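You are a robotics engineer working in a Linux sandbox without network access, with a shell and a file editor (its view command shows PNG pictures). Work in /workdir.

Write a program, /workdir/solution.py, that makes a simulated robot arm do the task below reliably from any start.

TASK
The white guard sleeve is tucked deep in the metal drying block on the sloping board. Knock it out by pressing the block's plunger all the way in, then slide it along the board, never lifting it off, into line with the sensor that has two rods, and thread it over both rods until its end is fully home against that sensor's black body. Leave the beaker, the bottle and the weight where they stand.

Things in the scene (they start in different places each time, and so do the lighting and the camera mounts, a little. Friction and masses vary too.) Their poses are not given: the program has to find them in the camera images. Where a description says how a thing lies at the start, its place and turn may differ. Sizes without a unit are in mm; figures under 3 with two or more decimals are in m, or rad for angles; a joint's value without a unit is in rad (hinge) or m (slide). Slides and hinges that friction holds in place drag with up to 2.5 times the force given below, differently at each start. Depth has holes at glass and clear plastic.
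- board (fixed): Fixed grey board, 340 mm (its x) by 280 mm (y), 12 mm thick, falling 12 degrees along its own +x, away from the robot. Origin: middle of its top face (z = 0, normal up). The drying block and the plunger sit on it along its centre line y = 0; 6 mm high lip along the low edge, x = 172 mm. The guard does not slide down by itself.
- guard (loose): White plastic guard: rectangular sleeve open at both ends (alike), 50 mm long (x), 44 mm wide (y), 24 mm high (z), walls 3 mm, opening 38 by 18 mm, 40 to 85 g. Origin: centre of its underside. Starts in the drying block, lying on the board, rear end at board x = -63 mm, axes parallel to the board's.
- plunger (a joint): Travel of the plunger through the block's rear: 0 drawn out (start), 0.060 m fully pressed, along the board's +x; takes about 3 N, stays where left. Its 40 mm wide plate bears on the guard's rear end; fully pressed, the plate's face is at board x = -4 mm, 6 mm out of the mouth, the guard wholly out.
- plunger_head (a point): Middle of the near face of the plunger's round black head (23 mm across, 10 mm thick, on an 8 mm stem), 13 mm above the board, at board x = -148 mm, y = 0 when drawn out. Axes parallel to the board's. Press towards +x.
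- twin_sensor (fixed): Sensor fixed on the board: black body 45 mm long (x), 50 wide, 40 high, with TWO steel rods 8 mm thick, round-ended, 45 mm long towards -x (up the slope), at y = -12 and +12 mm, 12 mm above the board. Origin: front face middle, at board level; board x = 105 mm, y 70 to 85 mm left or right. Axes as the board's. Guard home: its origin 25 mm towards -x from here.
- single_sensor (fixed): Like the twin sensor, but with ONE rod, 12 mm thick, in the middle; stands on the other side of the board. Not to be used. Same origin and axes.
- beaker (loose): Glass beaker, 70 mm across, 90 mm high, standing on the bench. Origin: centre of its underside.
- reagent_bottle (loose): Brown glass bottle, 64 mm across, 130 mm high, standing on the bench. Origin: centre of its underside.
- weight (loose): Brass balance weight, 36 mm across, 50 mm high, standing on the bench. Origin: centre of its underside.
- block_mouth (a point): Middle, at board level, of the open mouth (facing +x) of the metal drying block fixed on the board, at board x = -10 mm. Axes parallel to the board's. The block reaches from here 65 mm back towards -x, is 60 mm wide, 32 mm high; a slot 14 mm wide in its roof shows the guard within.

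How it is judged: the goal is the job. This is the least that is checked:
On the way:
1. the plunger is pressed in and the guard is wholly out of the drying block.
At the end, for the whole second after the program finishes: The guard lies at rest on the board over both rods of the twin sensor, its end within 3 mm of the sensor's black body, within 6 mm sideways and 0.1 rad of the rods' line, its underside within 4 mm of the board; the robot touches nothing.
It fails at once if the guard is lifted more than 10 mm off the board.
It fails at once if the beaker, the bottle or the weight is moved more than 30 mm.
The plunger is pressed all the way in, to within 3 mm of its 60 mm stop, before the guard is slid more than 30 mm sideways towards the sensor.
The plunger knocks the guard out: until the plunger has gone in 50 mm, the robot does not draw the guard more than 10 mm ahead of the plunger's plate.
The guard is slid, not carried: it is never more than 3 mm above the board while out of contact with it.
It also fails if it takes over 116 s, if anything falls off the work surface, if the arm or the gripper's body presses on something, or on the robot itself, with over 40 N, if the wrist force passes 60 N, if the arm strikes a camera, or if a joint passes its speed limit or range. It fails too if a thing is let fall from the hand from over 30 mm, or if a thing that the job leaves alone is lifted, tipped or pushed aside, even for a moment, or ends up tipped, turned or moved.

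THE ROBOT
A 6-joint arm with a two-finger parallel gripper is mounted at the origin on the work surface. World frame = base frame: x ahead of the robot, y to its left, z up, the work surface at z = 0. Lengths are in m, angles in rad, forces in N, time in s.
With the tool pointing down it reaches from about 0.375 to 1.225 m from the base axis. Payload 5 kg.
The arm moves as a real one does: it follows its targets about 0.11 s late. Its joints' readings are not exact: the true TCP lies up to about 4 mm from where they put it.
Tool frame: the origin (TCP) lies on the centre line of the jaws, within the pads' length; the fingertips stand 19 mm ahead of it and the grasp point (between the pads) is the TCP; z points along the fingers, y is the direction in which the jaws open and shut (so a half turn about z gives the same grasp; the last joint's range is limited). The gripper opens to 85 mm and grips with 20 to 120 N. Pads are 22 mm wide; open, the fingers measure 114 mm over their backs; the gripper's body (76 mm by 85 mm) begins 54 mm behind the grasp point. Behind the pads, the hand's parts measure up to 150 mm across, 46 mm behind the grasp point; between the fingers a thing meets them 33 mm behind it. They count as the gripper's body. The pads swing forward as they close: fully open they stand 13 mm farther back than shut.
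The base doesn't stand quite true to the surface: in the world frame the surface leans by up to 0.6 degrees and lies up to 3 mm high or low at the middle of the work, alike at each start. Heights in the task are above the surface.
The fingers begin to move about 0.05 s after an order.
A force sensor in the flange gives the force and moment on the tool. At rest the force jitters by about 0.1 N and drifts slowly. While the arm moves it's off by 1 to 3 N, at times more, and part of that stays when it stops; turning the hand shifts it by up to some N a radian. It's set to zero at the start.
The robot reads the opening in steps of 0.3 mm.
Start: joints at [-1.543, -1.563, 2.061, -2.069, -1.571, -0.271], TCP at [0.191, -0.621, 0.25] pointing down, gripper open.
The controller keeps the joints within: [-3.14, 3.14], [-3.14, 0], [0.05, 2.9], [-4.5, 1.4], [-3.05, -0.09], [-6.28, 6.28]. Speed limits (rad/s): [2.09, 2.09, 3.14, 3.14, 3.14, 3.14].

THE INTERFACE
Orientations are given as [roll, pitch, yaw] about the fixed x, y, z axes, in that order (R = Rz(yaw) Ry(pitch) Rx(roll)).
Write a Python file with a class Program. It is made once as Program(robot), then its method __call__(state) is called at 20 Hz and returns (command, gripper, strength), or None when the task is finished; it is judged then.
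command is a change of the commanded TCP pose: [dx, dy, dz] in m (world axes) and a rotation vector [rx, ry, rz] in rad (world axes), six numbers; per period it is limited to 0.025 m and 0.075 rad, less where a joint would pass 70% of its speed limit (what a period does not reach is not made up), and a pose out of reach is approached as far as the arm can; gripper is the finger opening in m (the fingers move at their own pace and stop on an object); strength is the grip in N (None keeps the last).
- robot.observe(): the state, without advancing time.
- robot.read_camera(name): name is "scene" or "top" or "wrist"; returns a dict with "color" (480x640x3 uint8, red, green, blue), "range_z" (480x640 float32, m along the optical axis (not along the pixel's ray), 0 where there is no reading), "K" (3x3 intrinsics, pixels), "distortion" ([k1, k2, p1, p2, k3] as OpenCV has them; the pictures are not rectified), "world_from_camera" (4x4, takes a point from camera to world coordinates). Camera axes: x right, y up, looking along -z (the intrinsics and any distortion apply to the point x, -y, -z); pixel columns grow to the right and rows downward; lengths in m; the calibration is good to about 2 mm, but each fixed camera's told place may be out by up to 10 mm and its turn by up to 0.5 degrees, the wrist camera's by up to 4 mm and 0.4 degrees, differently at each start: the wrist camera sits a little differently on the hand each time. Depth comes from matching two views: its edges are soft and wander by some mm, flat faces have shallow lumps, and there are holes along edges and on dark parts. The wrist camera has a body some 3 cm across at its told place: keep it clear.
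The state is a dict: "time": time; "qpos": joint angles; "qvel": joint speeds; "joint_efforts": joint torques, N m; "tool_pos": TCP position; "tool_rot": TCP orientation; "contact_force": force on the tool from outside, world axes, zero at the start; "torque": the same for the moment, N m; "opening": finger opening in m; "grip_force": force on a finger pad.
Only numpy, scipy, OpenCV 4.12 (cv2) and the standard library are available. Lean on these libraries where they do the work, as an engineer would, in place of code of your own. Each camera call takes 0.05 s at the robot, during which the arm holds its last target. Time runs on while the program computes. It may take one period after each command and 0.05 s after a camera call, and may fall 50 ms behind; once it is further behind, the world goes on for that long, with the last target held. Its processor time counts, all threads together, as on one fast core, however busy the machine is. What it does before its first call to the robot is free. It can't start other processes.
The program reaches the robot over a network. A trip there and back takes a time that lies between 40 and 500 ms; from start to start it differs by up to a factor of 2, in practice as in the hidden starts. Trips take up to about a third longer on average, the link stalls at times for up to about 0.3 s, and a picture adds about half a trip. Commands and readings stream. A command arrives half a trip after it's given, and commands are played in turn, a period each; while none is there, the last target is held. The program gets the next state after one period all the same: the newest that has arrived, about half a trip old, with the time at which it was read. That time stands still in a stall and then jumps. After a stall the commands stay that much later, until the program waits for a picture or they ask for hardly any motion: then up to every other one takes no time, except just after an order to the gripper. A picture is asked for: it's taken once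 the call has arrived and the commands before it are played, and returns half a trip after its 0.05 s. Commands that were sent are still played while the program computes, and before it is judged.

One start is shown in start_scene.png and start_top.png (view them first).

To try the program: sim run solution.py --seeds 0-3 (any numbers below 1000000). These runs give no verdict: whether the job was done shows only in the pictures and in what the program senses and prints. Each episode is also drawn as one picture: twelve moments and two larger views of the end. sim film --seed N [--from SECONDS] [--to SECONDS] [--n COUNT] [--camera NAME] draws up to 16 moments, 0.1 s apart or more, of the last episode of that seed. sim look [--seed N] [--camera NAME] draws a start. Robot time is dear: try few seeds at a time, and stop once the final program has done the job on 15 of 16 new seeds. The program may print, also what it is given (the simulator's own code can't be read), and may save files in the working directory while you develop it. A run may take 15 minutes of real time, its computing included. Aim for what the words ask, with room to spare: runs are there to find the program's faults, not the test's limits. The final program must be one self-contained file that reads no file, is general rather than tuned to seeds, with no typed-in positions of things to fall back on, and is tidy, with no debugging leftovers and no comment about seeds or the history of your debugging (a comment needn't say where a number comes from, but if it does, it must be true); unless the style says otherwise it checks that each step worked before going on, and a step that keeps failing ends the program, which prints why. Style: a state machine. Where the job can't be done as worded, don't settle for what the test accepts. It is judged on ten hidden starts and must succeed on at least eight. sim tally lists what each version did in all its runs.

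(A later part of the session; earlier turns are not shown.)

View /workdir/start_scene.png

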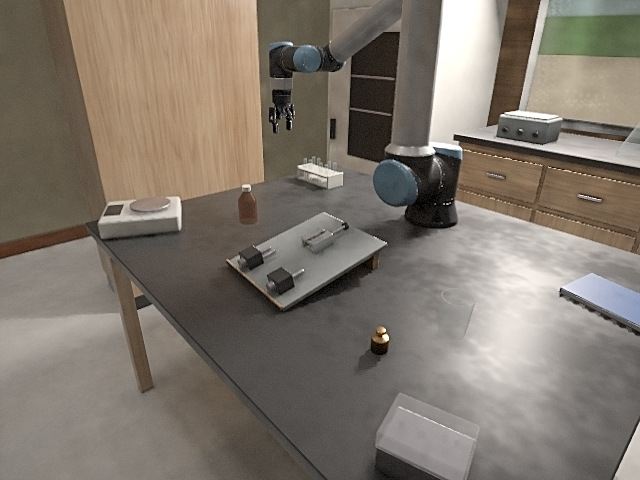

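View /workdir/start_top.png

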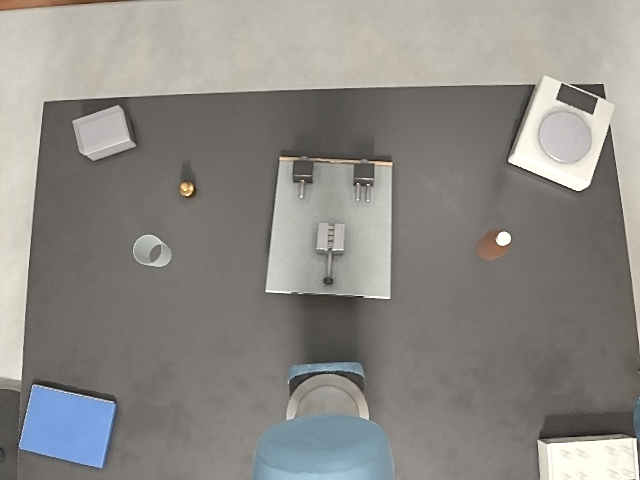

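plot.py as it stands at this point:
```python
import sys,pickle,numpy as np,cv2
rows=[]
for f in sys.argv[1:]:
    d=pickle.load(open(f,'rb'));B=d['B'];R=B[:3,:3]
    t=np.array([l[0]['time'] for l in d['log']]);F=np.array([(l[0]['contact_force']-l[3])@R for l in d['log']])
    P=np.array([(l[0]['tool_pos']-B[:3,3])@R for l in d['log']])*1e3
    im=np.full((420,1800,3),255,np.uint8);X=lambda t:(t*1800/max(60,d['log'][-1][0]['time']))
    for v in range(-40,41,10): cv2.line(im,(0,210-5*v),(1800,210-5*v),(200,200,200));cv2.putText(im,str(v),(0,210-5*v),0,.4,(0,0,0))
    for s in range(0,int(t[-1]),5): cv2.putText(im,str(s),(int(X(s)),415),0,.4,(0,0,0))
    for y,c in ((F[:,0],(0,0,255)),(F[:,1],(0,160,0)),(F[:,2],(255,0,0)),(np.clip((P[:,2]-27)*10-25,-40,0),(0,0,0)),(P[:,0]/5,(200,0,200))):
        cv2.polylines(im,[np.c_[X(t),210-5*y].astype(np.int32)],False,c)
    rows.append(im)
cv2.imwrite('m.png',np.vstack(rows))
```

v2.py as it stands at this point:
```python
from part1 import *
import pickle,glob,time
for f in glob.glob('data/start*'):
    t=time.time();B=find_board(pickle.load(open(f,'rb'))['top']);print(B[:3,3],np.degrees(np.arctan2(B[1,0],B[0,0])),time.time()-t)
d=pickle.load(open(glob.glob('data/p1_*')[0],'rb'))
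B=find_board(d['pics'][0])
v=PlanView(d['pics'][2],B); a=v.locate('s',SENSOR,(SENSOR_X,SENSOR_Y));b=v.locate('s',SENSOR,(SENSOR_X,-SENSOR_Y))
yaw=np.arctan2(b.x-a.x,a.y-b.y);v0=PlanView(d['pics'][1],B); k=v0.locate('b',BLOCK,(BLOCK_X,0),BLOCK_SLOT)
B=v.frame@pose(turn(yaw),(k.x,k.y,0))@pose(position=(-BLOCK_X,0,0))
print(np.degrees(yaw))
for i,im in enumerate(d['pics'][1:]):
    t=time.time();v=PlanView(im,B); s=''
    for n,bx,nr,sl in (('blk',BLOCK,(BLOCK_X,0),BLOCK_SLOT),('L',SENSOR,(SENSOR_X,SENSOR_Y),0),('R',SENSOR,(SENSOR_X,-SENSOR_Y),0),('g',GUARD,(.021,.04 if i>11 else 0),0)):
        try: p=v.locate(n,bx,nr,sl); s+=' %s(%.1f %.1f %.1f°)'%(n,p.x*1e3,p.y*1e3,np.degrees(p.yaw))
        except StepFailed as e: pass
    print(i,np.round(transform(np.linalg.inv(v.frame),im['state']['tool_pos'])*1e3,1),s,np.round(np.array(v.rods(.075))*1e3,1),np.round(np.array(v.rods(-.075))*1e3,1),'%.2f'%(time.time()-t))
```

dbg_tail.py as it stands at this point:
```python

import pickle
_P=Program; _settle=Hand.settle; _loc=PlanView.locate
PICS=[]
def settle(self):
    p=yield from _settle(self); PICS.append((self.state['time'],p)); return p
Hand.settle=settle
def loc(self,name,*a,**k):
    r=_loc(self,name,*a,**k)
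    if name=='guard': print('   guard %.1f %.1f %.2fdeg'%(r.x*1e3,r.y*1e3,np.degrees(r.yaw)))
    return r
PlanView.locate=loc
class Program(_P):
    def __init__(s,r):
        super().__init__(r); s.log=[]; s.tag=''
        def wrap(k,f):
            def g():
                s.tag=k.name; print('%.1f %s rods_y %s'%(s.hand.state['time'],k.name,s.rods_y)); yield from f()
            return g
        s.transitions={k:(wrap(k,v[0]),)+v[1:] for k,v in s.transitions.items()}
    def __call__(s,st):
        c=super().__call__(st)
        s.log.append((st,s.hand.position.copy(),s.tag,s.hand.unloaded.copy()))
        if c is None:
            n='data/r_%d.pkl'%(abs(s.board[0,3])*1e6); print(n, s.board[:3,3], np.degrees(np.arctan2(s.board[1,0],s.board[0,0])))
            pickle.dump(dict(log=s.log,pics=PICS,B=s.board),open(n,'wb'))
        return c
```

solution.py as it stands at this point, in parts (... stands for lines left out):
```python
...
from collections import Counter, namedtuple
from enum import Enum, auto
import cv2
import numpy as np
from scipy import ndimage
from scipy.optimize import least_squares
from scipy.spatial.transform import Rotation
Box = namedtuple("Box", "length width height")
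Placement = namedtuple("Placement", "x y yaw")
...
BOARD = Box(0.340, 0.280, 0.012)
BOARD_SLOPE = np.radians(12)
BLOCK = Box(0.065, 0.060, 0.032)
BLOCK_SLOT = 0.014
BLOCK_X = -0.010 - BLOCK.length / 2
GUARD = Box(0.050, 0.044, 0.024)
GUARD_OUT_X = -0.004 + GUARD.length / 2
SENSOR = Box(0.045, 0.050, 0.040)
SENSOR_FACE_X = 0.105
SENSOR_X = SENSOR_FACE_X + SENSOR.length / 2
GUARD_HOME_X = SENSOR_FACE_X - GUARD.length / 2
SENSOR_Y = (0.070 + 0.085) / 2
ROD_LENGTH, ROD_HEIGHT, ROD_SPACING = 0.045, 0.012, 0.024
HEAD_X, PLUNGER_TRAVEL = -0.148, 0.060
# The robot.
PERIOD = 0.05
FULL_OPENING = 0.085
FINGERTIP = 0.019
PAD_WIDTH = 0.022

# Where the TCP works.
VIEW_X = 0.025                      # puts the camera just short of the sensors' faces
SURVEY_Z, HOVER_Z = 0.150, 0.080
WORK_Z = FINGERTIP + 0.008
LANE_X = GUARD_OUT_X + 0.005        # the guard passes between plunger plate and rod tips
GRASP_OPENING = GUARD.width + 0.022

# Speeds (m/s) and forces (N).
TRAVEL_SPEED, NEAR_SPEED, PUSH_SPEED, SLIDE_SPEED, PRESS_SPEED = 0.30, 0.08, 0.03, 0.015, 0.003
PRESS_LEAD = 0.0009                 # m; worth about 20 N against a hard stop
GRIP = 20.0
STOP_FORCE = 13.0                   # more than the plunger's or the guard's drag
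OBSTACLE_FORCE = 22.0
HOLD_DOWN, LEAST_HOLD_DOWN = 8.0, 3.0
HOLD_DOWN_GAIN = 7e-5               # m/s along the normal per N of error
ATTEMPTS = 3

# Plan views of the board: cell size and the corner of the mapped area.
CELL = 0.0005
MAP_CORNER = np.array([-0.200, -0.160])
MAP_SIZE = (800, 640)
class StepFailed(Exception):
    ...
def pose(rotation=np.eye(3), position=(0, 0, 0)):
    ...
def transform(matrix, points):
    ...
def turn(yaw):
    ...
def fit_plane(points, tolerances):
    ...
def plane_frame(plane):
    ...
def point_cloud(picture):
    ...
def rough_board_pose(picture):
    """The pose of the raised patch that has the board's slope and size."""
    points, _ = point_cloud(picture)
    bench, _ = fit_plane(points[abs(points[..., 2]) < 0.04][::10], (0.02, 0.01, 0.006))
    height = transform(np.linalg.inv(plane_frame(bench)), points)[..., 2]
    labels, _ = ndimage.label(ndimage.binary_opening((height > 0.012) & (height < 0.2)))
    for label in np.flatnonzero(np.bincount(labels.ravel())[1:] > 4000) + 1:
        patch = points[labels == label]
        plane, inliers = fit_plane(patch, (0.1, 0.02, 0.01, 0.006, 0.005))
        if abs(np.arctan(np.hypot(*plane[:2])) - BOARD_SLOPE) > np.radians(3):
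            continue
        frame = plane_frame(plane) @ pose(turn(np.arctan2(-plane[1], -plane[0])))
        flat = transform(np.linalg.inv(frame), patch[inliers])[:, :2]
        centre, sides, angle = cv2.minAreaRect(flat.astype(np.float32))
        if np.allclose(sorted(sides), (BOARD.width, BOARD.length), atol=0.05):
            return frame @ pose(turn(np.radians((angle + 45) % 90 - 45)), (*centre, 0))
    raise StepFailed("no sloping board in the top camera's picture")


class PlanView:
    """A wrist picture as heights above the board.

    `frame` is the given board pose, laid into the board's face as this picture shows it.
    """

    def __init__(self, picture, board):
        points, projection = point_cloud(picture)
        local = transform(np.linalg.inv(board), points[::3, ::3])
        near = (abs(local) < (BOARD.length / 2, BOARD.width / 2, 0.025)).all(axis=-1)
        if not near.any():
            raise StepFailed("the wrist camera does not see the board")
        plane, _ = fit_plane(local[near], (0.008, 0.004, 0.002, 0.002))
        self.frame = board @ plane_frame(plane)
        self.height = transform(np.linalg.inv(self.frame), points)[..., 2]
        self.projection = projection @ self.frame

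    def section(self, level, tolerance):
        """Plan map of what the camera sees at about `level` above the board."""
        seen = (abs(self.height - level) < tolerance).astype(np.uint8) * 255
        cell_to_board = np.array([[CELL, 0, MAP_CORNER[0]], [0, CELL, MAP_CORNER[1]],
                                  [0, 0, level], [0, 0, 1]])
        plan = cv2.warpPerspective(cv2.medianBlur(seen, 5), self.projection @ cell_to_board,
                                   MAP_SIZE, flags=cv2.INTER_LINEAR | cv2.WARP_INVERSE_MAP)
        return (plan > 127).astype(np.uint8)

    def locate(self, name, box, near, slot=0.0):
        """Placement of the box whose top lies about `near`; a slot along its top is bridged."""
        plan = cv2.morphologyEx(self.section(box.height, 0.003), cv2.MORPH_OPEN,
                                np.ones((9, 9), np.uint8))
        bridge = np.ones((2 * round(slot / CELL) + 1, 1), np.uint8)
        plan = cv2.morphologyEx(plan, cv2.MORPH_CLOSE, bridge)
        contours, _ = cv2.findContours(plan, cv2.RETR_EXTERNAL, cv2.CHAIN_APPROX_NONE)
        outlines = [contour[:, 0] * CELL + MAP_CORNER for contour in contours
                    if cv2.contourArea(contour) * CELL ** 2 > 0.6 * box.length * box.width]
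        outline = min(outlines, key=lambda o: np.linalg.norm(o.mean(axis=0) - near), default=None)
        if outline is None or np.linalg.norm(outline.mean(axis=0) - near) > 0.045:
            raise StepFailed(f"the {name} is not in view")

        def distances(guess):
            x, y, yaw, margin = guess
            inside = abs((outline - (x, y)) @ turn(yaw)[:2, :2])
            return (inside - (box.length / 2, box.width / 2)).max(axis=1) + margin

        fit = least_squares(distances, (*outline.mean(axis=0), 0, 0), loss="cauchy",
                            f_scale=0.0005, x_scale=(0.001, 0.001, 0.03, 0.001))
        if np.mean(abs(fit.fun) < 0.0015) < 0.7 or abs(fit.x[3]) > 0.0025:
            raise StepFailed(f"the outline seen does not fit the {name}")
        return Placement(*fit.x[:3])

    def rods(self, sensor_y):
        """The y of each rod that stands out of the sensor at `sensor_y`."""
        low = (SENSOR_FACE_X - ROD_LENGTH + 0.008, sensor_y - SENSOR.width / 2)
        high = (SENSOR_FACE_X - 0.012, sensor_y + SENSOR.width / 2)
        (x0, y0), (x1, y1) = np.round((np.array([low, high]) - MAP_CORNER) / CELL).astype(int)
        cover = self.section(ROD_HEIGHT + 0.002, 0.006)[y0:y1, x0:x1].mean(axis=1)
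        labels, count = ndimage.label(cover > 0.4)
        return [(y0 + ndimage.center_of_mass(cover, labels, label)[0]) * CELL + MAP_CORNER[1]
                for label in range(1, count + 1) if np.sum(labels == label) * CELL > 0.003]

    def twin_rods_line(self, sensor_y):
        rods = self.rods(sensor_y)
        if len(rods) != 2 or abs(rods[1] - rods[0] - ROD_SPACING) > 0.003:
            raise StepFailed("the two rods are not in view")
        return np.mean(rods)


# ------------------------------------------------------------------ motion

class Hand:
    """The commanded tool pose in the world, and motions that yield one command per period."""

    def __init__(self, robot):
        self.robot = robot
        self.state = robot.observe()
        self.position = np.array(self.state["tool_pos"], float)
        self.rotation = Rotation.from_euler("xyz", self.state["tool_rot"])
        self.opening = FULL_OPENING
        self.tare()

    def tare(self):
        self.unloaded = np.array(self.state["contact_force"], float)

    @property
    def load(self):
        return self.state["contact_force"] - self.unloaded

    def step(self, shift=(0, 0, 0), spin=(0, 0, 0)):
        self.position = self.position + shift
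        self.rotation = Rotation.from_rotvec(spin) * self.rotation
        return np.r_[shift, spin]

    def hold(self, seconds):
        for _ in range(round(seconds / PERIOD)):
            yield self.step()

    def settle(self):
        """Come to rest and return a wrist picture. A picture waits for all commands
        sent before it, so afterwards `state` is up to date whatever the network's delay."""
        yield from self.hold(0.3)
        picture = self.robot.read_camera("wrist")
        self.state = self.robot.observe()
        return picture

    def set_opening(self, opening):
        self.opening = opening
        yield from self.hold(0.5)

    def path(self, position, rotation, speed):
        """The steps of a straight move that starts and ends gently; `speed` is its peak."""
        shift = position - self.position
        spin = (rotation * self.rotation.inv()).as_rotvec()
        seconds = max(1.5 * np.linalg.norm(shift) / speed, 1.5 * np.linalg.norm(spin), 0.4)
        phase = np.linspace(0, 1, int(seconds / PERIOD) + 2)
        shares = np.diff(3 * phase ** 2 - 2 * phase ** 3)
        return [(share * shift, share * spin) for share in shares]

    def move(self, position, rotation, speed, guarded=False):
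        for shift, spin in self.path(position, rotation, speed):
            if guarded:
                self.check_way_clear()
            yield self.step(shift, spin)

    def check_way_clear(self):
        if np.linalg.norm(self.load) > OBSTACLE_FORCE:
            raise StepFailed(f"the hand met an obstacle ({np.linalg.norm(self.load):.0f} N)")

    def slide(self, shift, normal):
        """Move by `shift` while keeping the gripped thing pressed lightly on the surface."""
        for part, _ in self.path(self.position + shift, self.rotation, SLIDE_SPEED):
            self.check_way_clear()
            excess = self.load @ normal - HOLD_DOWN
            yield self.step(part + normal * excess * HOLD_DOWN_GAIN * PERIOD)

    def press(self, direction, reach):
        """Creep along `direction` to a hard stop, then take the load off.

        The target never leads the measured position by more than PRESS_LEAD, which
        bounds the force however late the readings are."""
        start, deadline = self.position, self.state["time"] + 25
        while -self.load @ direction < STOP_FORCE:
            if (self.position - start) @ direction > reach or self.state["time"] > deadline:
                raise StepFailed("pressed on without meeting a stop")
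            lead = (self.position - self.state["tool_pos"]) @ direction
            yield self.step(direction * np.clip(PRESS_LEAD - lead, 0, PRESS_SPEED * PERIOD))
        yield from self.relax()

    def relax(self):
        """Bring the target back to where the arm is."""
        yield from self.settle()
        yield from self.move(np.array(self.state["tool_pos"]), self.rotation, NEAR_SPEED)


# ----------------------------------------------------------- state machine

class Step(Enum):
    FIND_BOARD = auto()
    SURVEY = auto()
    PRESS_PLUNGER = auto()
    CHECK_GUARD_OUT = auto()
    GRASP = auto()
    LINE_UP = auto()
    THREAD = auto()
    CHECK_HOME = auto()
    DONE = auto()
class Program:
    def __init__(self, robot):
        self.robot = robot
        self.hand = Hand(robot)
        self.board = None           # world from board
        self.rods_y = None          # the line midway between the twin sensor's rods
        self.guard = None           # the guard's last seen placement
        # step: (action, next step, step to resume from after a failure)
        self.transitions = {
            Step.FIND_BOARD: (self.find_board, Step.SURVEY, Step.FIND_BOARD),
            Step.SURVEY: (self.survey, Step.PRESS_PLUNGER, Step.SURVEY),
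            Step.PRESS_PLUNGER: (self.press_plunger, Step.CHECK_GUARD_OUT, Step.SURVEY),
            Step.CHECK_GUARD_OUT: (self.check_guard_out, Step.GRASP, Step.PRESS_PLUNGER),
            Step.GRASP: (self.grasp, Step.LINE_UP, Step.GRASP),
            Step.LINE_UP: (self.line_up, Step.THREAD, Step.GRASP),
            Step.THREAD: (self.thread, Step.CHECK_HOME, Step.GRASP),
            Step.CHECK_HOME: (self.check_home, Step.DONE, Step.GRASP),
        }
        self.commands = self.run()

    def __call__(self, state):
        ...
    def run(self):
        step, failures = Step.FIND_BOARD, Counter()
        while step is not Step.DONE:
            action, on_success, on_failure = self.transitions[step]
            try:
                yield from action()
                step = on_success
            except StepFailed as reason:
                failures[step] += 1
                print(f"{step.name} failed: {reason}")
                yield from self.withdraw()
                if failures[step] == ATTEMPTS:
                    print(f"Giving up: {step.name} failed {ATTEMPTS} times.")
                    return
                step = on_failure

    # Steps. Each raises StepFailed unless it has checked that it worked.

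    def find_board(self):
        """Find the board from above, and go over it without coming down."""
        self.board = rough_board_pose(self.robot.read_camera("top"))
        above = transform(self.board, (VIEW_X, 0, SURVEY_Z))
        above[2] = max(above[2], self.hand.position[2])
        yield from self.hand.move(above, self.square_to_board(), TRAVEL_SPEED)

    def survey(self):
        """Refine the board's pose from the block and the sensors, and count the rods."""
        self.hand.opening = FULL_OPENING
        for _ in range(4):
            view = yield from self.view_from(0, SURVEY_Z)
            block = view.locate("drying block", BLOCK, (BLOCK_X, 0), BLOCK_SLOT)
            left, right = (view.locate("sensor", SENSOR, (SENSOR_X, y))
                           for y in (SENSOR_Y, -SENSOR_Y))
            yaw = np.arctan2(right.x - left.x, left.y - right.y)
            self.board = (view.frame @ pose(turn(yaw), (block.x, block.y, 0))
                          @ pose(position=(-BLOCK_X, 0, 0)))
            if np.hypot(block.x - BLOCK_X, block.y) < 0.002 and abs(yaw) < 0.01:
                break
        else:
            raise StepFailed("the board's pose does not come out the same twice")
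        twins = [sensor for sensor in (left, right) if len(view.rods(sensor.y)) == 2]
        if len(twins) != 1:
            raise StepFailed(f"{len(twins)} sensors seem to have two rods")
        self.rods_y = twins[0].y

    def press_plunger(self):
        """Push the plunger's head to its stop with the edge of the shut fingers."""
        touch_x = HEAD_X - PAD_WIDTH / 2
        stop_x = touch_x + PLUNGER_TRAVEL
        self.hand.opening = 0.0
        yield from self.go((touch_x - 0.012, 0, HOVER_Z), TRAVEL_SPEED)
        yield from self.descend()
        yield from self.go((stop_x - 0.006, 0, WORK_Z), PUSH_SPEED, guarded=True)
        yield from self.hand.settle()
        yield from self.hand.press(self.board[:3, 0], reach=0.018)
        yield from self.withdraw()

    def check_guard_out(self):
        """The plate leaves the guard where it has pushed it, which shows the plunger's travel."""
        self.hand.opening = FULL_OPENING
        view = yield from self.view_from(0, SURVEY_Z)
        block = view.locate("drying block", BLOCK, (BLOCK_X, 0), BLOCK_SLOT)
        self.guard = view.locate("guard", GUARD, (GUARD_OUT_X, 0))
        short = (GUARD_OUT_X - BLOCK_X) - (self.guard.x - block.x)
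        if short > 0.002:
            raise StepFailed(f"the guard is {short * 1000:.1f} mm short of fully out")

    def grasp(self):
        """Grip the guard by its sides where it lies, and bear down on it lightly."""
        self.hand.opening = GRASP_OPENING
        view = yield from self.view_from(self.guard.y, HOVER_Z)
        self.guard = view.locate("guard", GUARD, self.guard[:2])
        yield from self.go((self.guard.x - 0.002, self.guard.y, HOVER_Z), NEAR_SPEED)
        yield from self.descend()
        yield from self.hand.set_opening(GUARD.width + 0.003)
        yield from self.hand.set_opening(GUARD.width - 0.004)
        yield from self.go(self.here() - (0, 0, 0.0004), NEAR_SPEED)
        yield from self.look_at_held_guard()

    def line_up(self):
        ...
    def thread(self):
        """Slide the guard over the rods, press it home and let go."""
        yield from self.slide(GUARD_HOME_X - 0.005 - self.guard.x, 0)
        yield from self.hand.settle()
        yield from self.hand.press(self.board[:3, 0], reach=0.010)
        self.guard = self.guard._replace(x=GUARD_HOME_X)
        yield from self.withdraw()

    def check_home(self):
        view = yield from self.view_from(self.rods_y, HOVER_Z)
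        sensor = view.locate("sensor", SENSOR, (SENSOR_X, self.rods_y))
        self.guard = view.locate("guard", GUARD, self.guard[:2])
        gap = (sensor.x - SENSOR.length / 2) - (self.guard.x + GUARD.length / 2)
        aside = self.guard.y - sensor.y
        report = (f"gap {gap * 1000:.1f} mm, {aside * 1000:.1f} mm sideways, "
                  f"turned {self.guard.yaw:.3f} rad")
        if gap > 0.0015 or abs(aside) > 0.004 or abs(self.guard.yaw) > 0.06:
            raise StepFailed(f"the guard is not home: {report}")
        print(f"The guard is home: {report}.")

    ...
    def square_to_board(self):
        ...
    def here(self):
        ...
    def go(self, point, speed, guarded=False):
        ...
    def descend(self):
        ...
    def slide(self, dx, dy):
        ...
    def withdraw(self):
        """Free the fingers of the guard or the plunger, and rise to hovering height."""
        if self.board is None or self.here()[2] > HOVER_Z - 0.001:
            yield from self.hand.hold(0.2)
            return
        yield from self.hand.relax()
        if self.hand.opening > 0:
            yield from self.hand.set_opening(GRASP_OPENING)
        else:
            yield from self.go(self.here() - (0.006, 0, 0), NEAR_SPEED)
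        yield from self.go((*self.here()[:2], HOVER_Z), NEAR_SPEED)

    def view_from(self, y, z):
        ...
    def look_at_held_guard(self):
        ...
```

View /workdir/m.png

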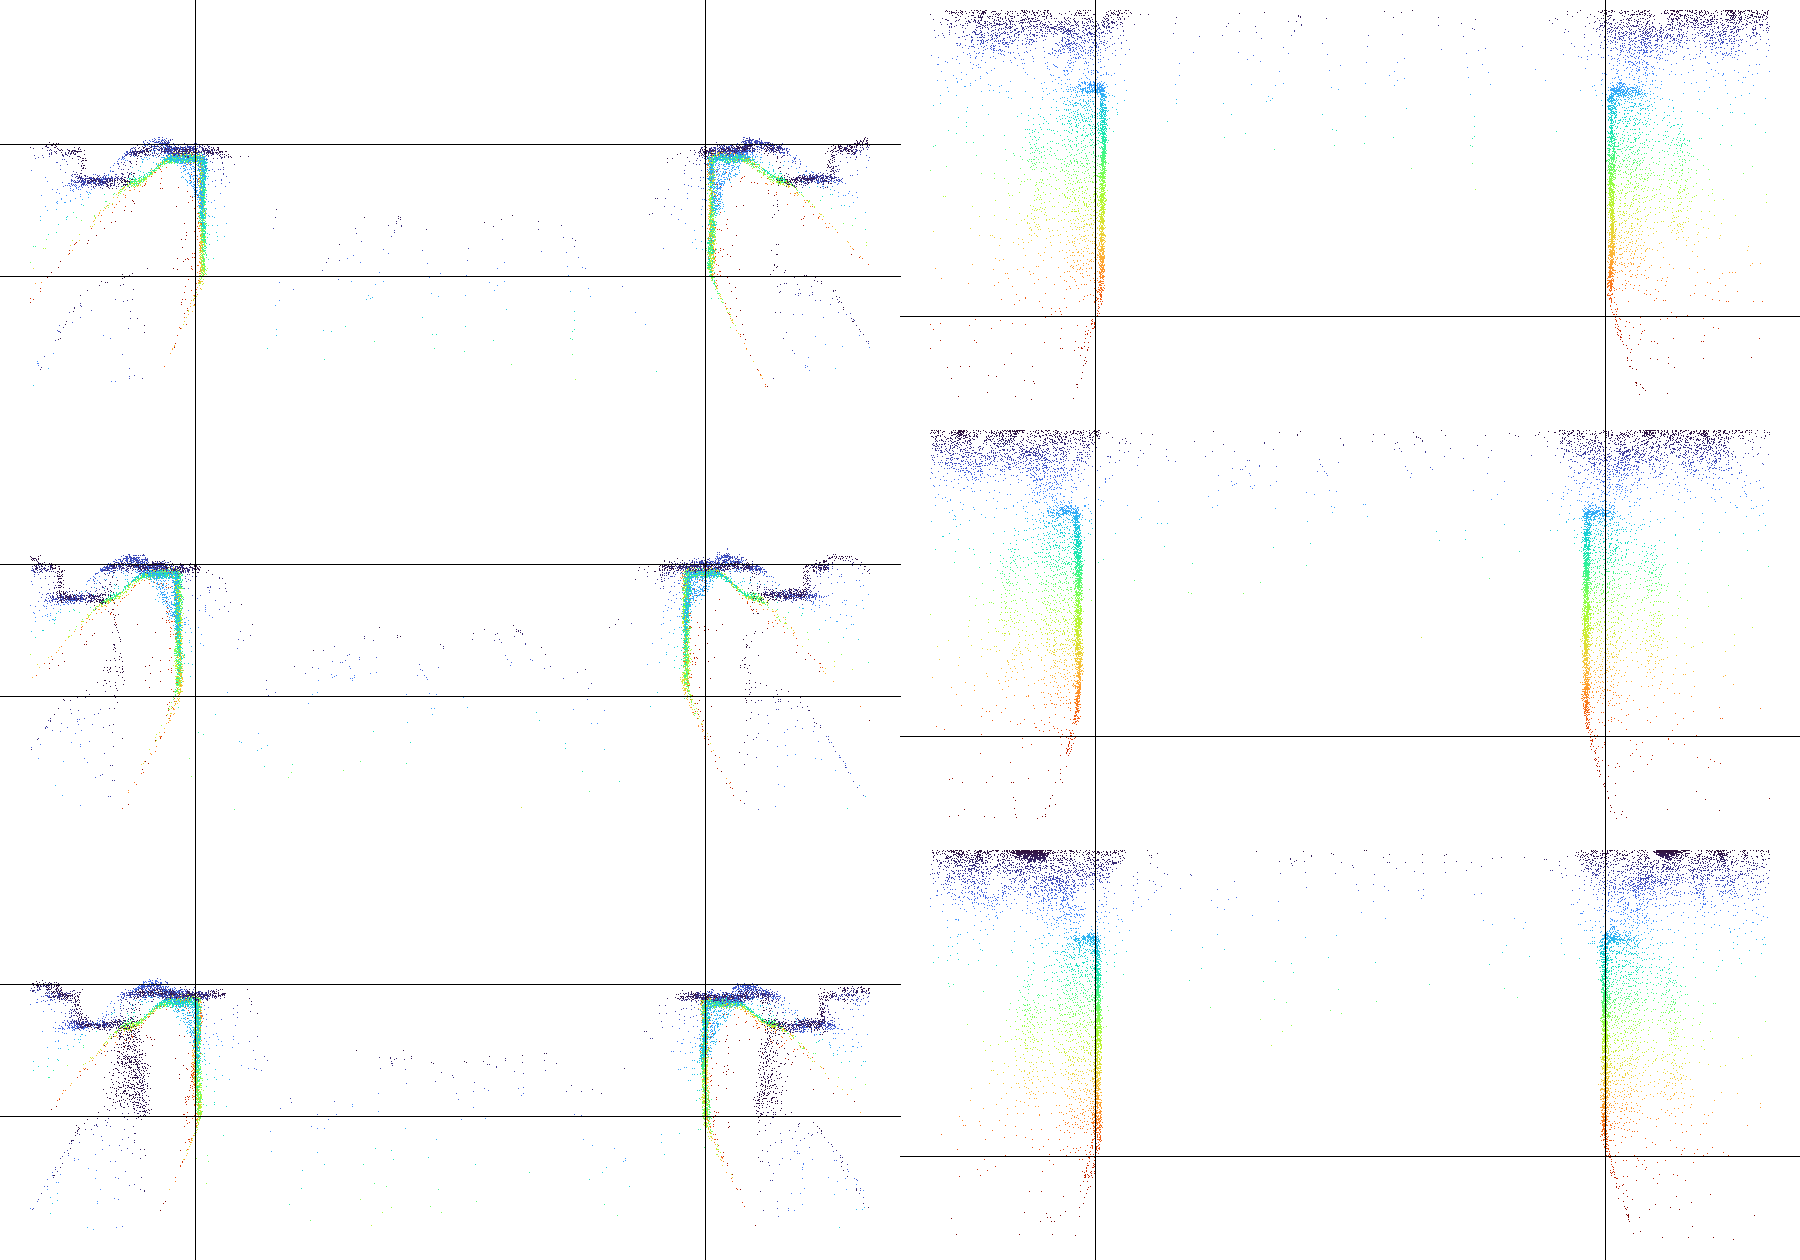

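```bash
cd /workdir; python3 - <<'E'
s=open('solution.py').read()
def rep(a,b):
    global s
    assert s.count(a)==1,a
    s=s.replace(a,b)
rep('''class PlanView:''','''def camera_error(picture, tool):
    """How far off, in tool axes, the wrist camera sees the pads of the fully open fingers."""
    points = transform(np.linalg.inv(tool), point_cloud(picture)[0]).reshape(-1, 3)
    x, y, _ = points[(abs(points - (0, 0, -0.012)) < (0.02, 0.06, 0.012)).all(axis=1)].T
    inner_faces = [y[(abs(x) < 0.005) & (abs(y - side * FULL_OPENING / 2) < 0.008)]
                   for side in (-1, 1)]
    if min(map(len, inner_faces)) < 30:
        raise StepFailed("the wrist camera does not see both finger pads")
    middle = np.mean([np.median(face) for face in inner_faces])
    edges = x[(x > 0) & (abs(abs(y - middle) - FULL_OPENING / 2 - 0.0035) < 0.0015)]
    error = np.array([np.median(edges) - PAD_WIDTH / 2, middle, 0])
    if not np.linalg.norm(error) < 0.008:
        raise StepFailed("the finger pads are not where the wrist camera should see them")
    return error


class PlanView:''')
rep('''        self.opening = FULL_OPENING
        self.tare()
''','''        self.opening = FULL_OPENING
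        self.camera_error = np.zeros(3)
        self.tare()
''')
rep('''        self.state = self.robot.observe()
        return picture

    def set_opening(self, opening):
        self.opening = opening
        yield from self.hold(0.5)
''','''        self.state = self.robot.observe()
        correction = pose(position=-self.rotation.apply(self.camera_error))
        return {**picture, "world_from_camera": correction @ picture["world_from_camera"]}

    def move_jaws(self, opening, speed):
        periods = int(abs(opening - self.opening) / (speed * PERIOD)) + 1
        for self.opening in np.linspace(self.opening, opening, periods + 1)[1:]:
            yield self.step()
        yield from self.hold(0.2)
''')
rep('''        The target never leads the measured position by more than PRESS_LEAD, which
        bounds the force however late the readings are."""
        start, deadline = self.position, self.state["time"] + 25
        while -self.load @ direction < STOP_FORCE:
            if (self.position - start) @ direction > reach or self.state["time"] > deadline:
                raise StepFailed("pressed on without meeting a stop")
            lead = (self.position - self.state["tool_pos"]) @ direction
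            yield self.step(direction * np.clip(PRESS_LEAD - lead, 0, PRESS_SPEED * PERIOD))
        yield from self.relax()
''','''        Once the target has gained PRESS_LEAD on the measured position it hardly moves on,
        which keeps the force low however late the readings are."""
        yield from self.settle()
        start = self.position
        most_lead = (start - self.state["tool_pos"]) @ direction + PRESS_LEAD
        while -self.load @ direction < STOP_FORCE:
            if (self.position - start) @ direction > reach:
                raise StepFailed("pressed on without meeting a stop")
            room = most_lead - (self.position - self.state["tool_pos"]) @ direction
            yield self.step(direction * PERIOD * np.clip(room / PERIOD, *PRESS_SPEEDS))
''')
rep('"""Creep along `direction` to a hard stop, then take the load off.','"""Creep along `direction` to a hard stop.')
rep('''TRAVEL_SPEED, NEAR_SPEED, PUSH_SPEED, SLIDE_SPEED, PRESS_SPEED = 0.30, 0.08, 0.03, 0.015, 0.003
PRESS_LEAD = 0.0009                 # m; worth about 20 N against a hard stop
''','''TRAVEL_SPEED, NEAR_SPEED, PUSH_SPEED, SLIDE_SPEED = 0.30, 0.08, 0.03, 0.015
JAW_SPEED, JAW_TOUCH_SPEED = 0.05, 0.004    # a knock would send the guard down the slope
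PRESS_SPEEDS = (0.0001, 0.0015)     # least and most
PRESS_LEAD = 0.0004                 # m; worth about 12 N against a hard stop
''')
rep('STOP_FORCE = 13.0','STOP_FORCE = 12.0')
rep('HOLD_DOWN, LEAST_HOLD_DOWN = 8.0, 3.0','HOLD_DOWN, LEAST_HOLD_DOWN = 7.0, 2.5')
rep('''    FIND_BOARD = auto()''','''    CALIBRATE = auto()
    FIND_BOARD = auto()''')
rep('''            Step.FIND_BOARD: (''','''            Step.CALIBRATE: (self.calibrate, Step.FIND_BOARD, Step.CALIBRATE),
            Step.FIND_BOARD: (''')
rep('step, failures = Step.FIND_BOARD','step, failures = Step.CALIBRATE')
rep('''    def find_board(self):''','''    def calibrate(self):
        """Correct the wrist camera's told place by its view of the open fingers."""
        picture = yield from self.hand.settle()
        tool = pose(self.hand.rotation.as_matrix(), self.hand.position)
        self.hand.camera_error = camera_error(picture, tool)

    def find_board(self):''')
rep('''        yield from self.go((stop_x - 0.006, 0, WORK_Z), PUSH_SPEED, guarded=True)
        yield from self.hand.settle()
        yield from self.hand.press(self.board[:3, 0], reach=0.018)''','''        yield from self.go((stop_x - 0.005, 0, WORK_Z), PUSH_SPEED, guarded=True)
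        yield from self.hand.press(self.board[:3, 0], reach=0.012)''')
rep('''GUARD_HOME_X - 0.005 - self.guard.x, 0)
        yield from self.hand.settle()
''','''GUARD_HOME_X - 0.004 - self.guard.x, 0)
''')
rep('''        yield from self.hand.set_opening(GUARD.width + 0.003)
        yield from self.hand.set_opening(GUARD.width - 0.004)
        yield from self.go(self.here() - (0, 0, 0.0004), NEAR_SPEED)
        yield from self.look_at_held_guard()
''','''        yield from self.hand.move_jaws(GUARD.width + 0.006, JAW_SPEED)
        yield from self.hand.move_jaws(GUARD.width - 0.003, JAW_TOUCH_SPEED)
        yield from self.go(self.here() - (0, 0, 0.0004), NEAR_SPEED)
        yield from self.look_at_held_guard()
''')
rep('''        self.guard = view.locate("guard", GUARD, self.guard[:2])
        return view''','''        self.guard = view.locate("guard", GUARD, self.guard[:2])
        if abs(self.guard.x - self.here()[0]) > 0.010:
            raise StepFailed("the guard is not held by its middle")
        return view''')
rep("            yield from self.hand.set_opening(GRASP_OPENING)","""            yield from self.hand.move_jaws(GUARD.width + 0.001, JAW_TOUCH_SPEED)
            yield from self.hand.move_jaws(GRASP_OPENING, JAW_SPEED)""")
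open('solution.py','w').write(s)
E
cat > v4.py <<'E'
from solution import *
import solution as S
import pickle,glob
for f in glob.glob('data/start*'):
    d=pickle.load(open(f,'rb'));st=d['state']
    print(camera_error(d['wrist'],pose(Rotation.from_euler('xyz',st['tool_rot']).as_matrix(),st['tool_pos']))*1e3)
rows=[]
for f in sorted(glob.glob('data/r_*')):
    d=pickle.load(open(f,'rb'))
    for i in (6,7):
        v=PlanView(d['pics'][i][1],d['B'])
        a=np.dstack([v.section(.024,.003),v.section(.024,.0015),v.section(.032,.002)])[240:400,230:520]*255
        rows.append(cv2.resize(a,None,fx=3,fy=3,interpolation=0))
cv2.imwrite('m.png',np.vstack([np.hstack(rows[:2]),np.hstack(rows[2:])]))
E
python3 v4.py
```

View /workdir/m.png

```text
[ 0.26388904 -0.1396851   0.        ]
[-1.50695528 -3.00539212  0.        ]
[-2.97620569  0.17040446  0.        ]
```

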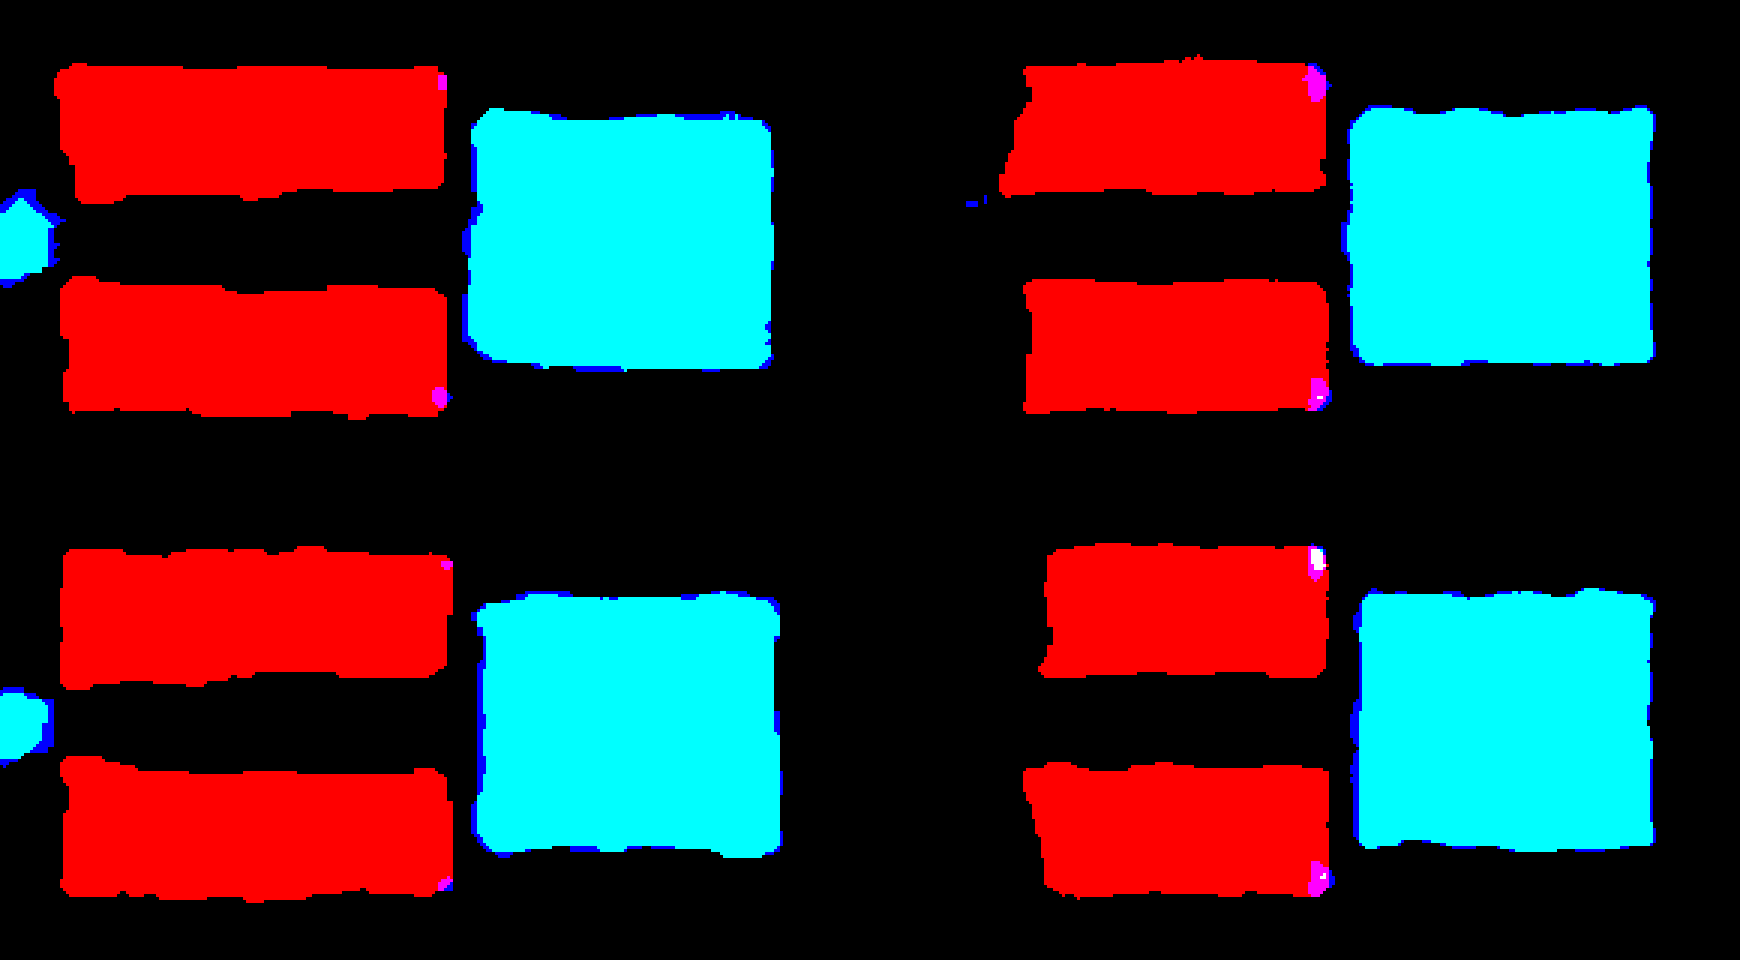

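```bash
cd /workdir; python3 - <<'E'
s=open('solution.py').read()
def rep(a,b):
    global s
    assert s.count(a)==1,a
    s=s.replace(a,b)
rep('''        self.hand.opening = FULL_OPENING
        view = yield from self.view_from(0, SURVEY_Z)
        block = view.locate("drying block", BLOCK, (BLOCK_X, 0), BLOCK_SLOT)
        self.guard = view.locate("guard", GUARD, (GUARD_OUT_X, 0))
        short = (GUARD_OUT_X - BLOCK_X) - (self.guard.x - block.x)
''','''        self.hand.opening = GRASP_OPENING
        view = yield from self.view_from(0, HOVER_Z)
        sensor = view.locate("sensor", SENSOR, (SENSOR_X, self.rods_y))
        self.guard = view.locate("guard", GUARD, (GUARD_OUT_X, 0))
        short = (sensor.x - self.guard.x) - (SENSOR_X - GUARD_OUT_X)
''')
rep('VIEW_X = 0.025 ','VIEW_X = 0.028 ')
rep('0.150, 0.080','0.150, 0.085')
rep('''        if self.hand.opening > 0:
            yield from self.hand.move_jaws(GUARD.width + 0.001, JAW_TOUCH_SPEED)
            yield from self.hand.move_jaws(GRASP_OPENING, JAW_SPEED)
        else:
            yield from self.go(self.here() - (0.006, 0, 0), NEAR_SPEED)
''','''        if self.hand.opening == 0:
            yield from self.go(self.here() - (0.006, 0, 0), NEAR_SPEED)
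        elif self.hand.opening < GUARD.width:
            yield from self.hand.move_jaws(GUARD.width + 0.001, JAW_TOUCH_SPEED)
            yield from self.hand.move_jaws(GRASP_OPENING, JAW_SPEED)
''')
open('solution.py','w').write(s)
t=open('dbg_tail.py').read()
t=t.replace("    return r\n","    if name=='sensor': print('   sensor %.1f %.1f'%(r.x*1e3,r.y*1e3),end='')\n    return r\n").replace("print(n, s.board","print(n, (s.hand.camera_error*1e3).round(1), 'plunger stop %.1f'%max(transform(np.linalg.inv(s.board),l[0]['tool_pos'])[0]*1e3 for l in s.log[:] if l[2]=='PRESS_PLUNGER' and transform(np.linalg.inv(s.board),l[0]['tool_pos'])[2]<.035), s.board")
open('dbg_tail.py','w').write(t)
E
rm data/r_*; cat solution.py dbg_tail.py > dbg.py; sim run dbg.py --seeds 1-4; python3 plot.py $(ls -tr data/r_*)
```

View /workdir/m.png

```text
seed 1: ran (61.8 s, 0.88 s of it while the program computed)
  peaks (forces smoothed over 0.04 s; joint_speed as a share of its limit): {'wrist_N': 20.67, 'joint_speed': 0.28}
  printed:
    0.0 CALIBRATE rods_y None
    0.6 FIND_BOARD rods_y None
    5.1 SURVEY rods_y None
       sensor 116.2 63.3   sensor 115.7 -86.7   sensor 126.4 75.1   sensor 126.6 -75.08.0 PRESS_PLUNGER rods_y 0.07505364976760054
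    24.1 CHECK_GUARD_OUT rods_y 0.07505364976760054
       sensor 126.5 74.5   guard 21.0 -0.1 -0.26deg
    26.2 GRASP rods_y 0.07505364976760054
       guard 20.6 -0.2 0.02deg
       guard 21.3 -0.5 0.09deg
    34.1 LINE_UP rods_y 0.07505364976760054
       guard 27.0 75.0 0.09deg
       guard 26.9 75.7 0.01deg
    44.2 THREAD rods_y 0.07575727444496931
    59.1 CHECK_HOME rods_y 0.07575727444496931
       sensor 126.0 75.9   guard 79.2 76.0 0.04deg
    The guard is home: gap -0.7 mm, 0.1 mm sideways, turned 0.001 rad.
    data/r_584422.pkl [-1.6 -2.9  0. ] plunger stop -98.5 [ 0.58442251 -0.01137646  0.04997072] 14.490862434253081
seed 2: ran (59.16 s, 0.78 s of it while the program computed)
  peaks (forces smoothed over 0.04 s; joint_speed as a share of its limit): {'wrist_N': 20.33, 'joint_speed': 0.27}
  printed:
    0.0 CALIBRATE rods_y None
    0.7 FIND_BOARD rods_y None
    4.9 SURVEY rods_y None
       sensor 108.7 79.1   sensor 108.6 -79.1   sensor 126.6 79.1   sensor 126.4 -79.37.3 PRESS_PLUNGER rods_y 0.07910527068027097
    22.4 CHECK_GUARD_OUT rods_y 0.07910527068027097
       sensor 127.1 79.7   guard 20.8 0.3 -0.95deg
    24.4 GRASP rods_y 0.07910527068027097
       guard 21.2 0.2 -0.40deg
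       guard 21.7 0.1 0.68deg
    32.0 LINE_UP rods_y 0.07910527068027097
       guard 26.7 79.1 -0.09deg
       guard 26.7 81.1 0.16deg
    42.3 THREAD rods_y 0.08113190327184892
    56.5 CHECK_HOME rods_y 0.08113190327184892
       sensor 125.9 81.3   guard 78.9 80.9 0.14deg
    The guard is home: gap -0.5 mm, -0.3 mm sideways, turned 0.002 rad.
    data/r_587924.pkl [-3.   0.2  0. ] plunger stop -98.4 [ 0.58792427 -0.01501438  0.04925194] -13.334922029342586
seed 3: ran (58.56 s, 0.72 s of it while the program computed)
  peaks (forces smoothed over 0.04 s; joint_speed as a share of its limit): {'wrist_N': 20.95, 'joint_speed': 0.26}
  printed:
    0.0 CALIBRATE rods_y None
    0.6 FIND_BOARD rods_y None
    4.5 SURVEY rods_y None
       sensor 118.1 87.3   sensor 118.1 -60.1   sensor 126.1 75.5   sensor 126.0 -72.17.0 PRESS_PLUNGER rods_y 0.07548458300002683
    22.9 CHECK_GUARD_OUT rods_y 0.07548458300002683
       sensor 126.1 75.2   guard 20.8 -0.3 0.39deg
    25.0 GRASP rods_y 0.07548458300002683
       guard 21.0 -0.3 0.86deg
       guard 20.9 -0.5 0.70deg
    32.6 LINE_UP rods_y 0.07548458300002683
       guard 26.8 75.3 0.10deg
    41.6 THREAD rods_y 0.07568073547064118
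    55.7 CHECK_HOME rods_y 0.07568073547064118
       sensor 125.2 76.2   guard 78.7 75.6 0.99deg
    The guard is home: gap -1.0 mm, -0.6 mm sideways, turned 0.017 rad.
    data/r_573589.pkl [ 0.2 -0.   0. ] plunger stop -98.8 [ 0.57358991 -0.13313462  0.05021909] 2.424004665407903
seed 4: ran (59.93 s, 0.94 s of it while the program computed)
  peaks (forces smoothed over 0.04 s; joint_speed as a share of its limit): {'wrist_N': 20.93, 'joint_speed': 0.26}
  printed:
    0.0 CALIBRATE rods_y None
    0.6 FIND_BOARD rods_y None
    4.7 SURVEY rods_y None
       sensor 121.4 78.8   sensor 123.0 -65.9   sensor 126.2 74.2   sensor 126.3 -70.87.3 PRESS_PLUNGER rods_y -0.07078053678211726
    22.6 CHECK_GUARD_OUT rods_y -0.07078053678211726
       sensor 125.9 -70.9   guard 20.5 -0.3 0.14deg
    24.7 GRASP rods_y -0.07078053678211726
       guard 20.5 -0.6 -0.30deg
       guard 20.7 -0.9 -0.40deg
    32.6 LINE_UP rods_y -0.07078053678211726
       guard 26.9 -70.7 -0.10deg
       guard 26.9 -72.6 0.40deg
    42.1 THREAD rods_y -0.07261701511335013
    57.1 CHECK_HOME rods_y -0.07261701511335013
       sensor 126.3 -72.3   guard 79.3 -72.2 0.10deg
    The guard is home: gap -0.5 mm, 0.1 mm sideways, turned 0.002 rad.
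    data/r_605697.pkl [ 0.7 -0.2  0. ] plunger stop -98.9 [ 0.6056976  -0.06157095  0.04561535] -13.242697680941085
seed 1 drawn, picture: /workdir/pics/film_11_1.png
seed 2 drawn, picture: /workdir/pics/film_11_2.png
seed 3 drawn, picture: /workdir/pics/film_11_3.png
seed 4 drawn, picture: /workdir/pics/film_11_4.png
4 run
```

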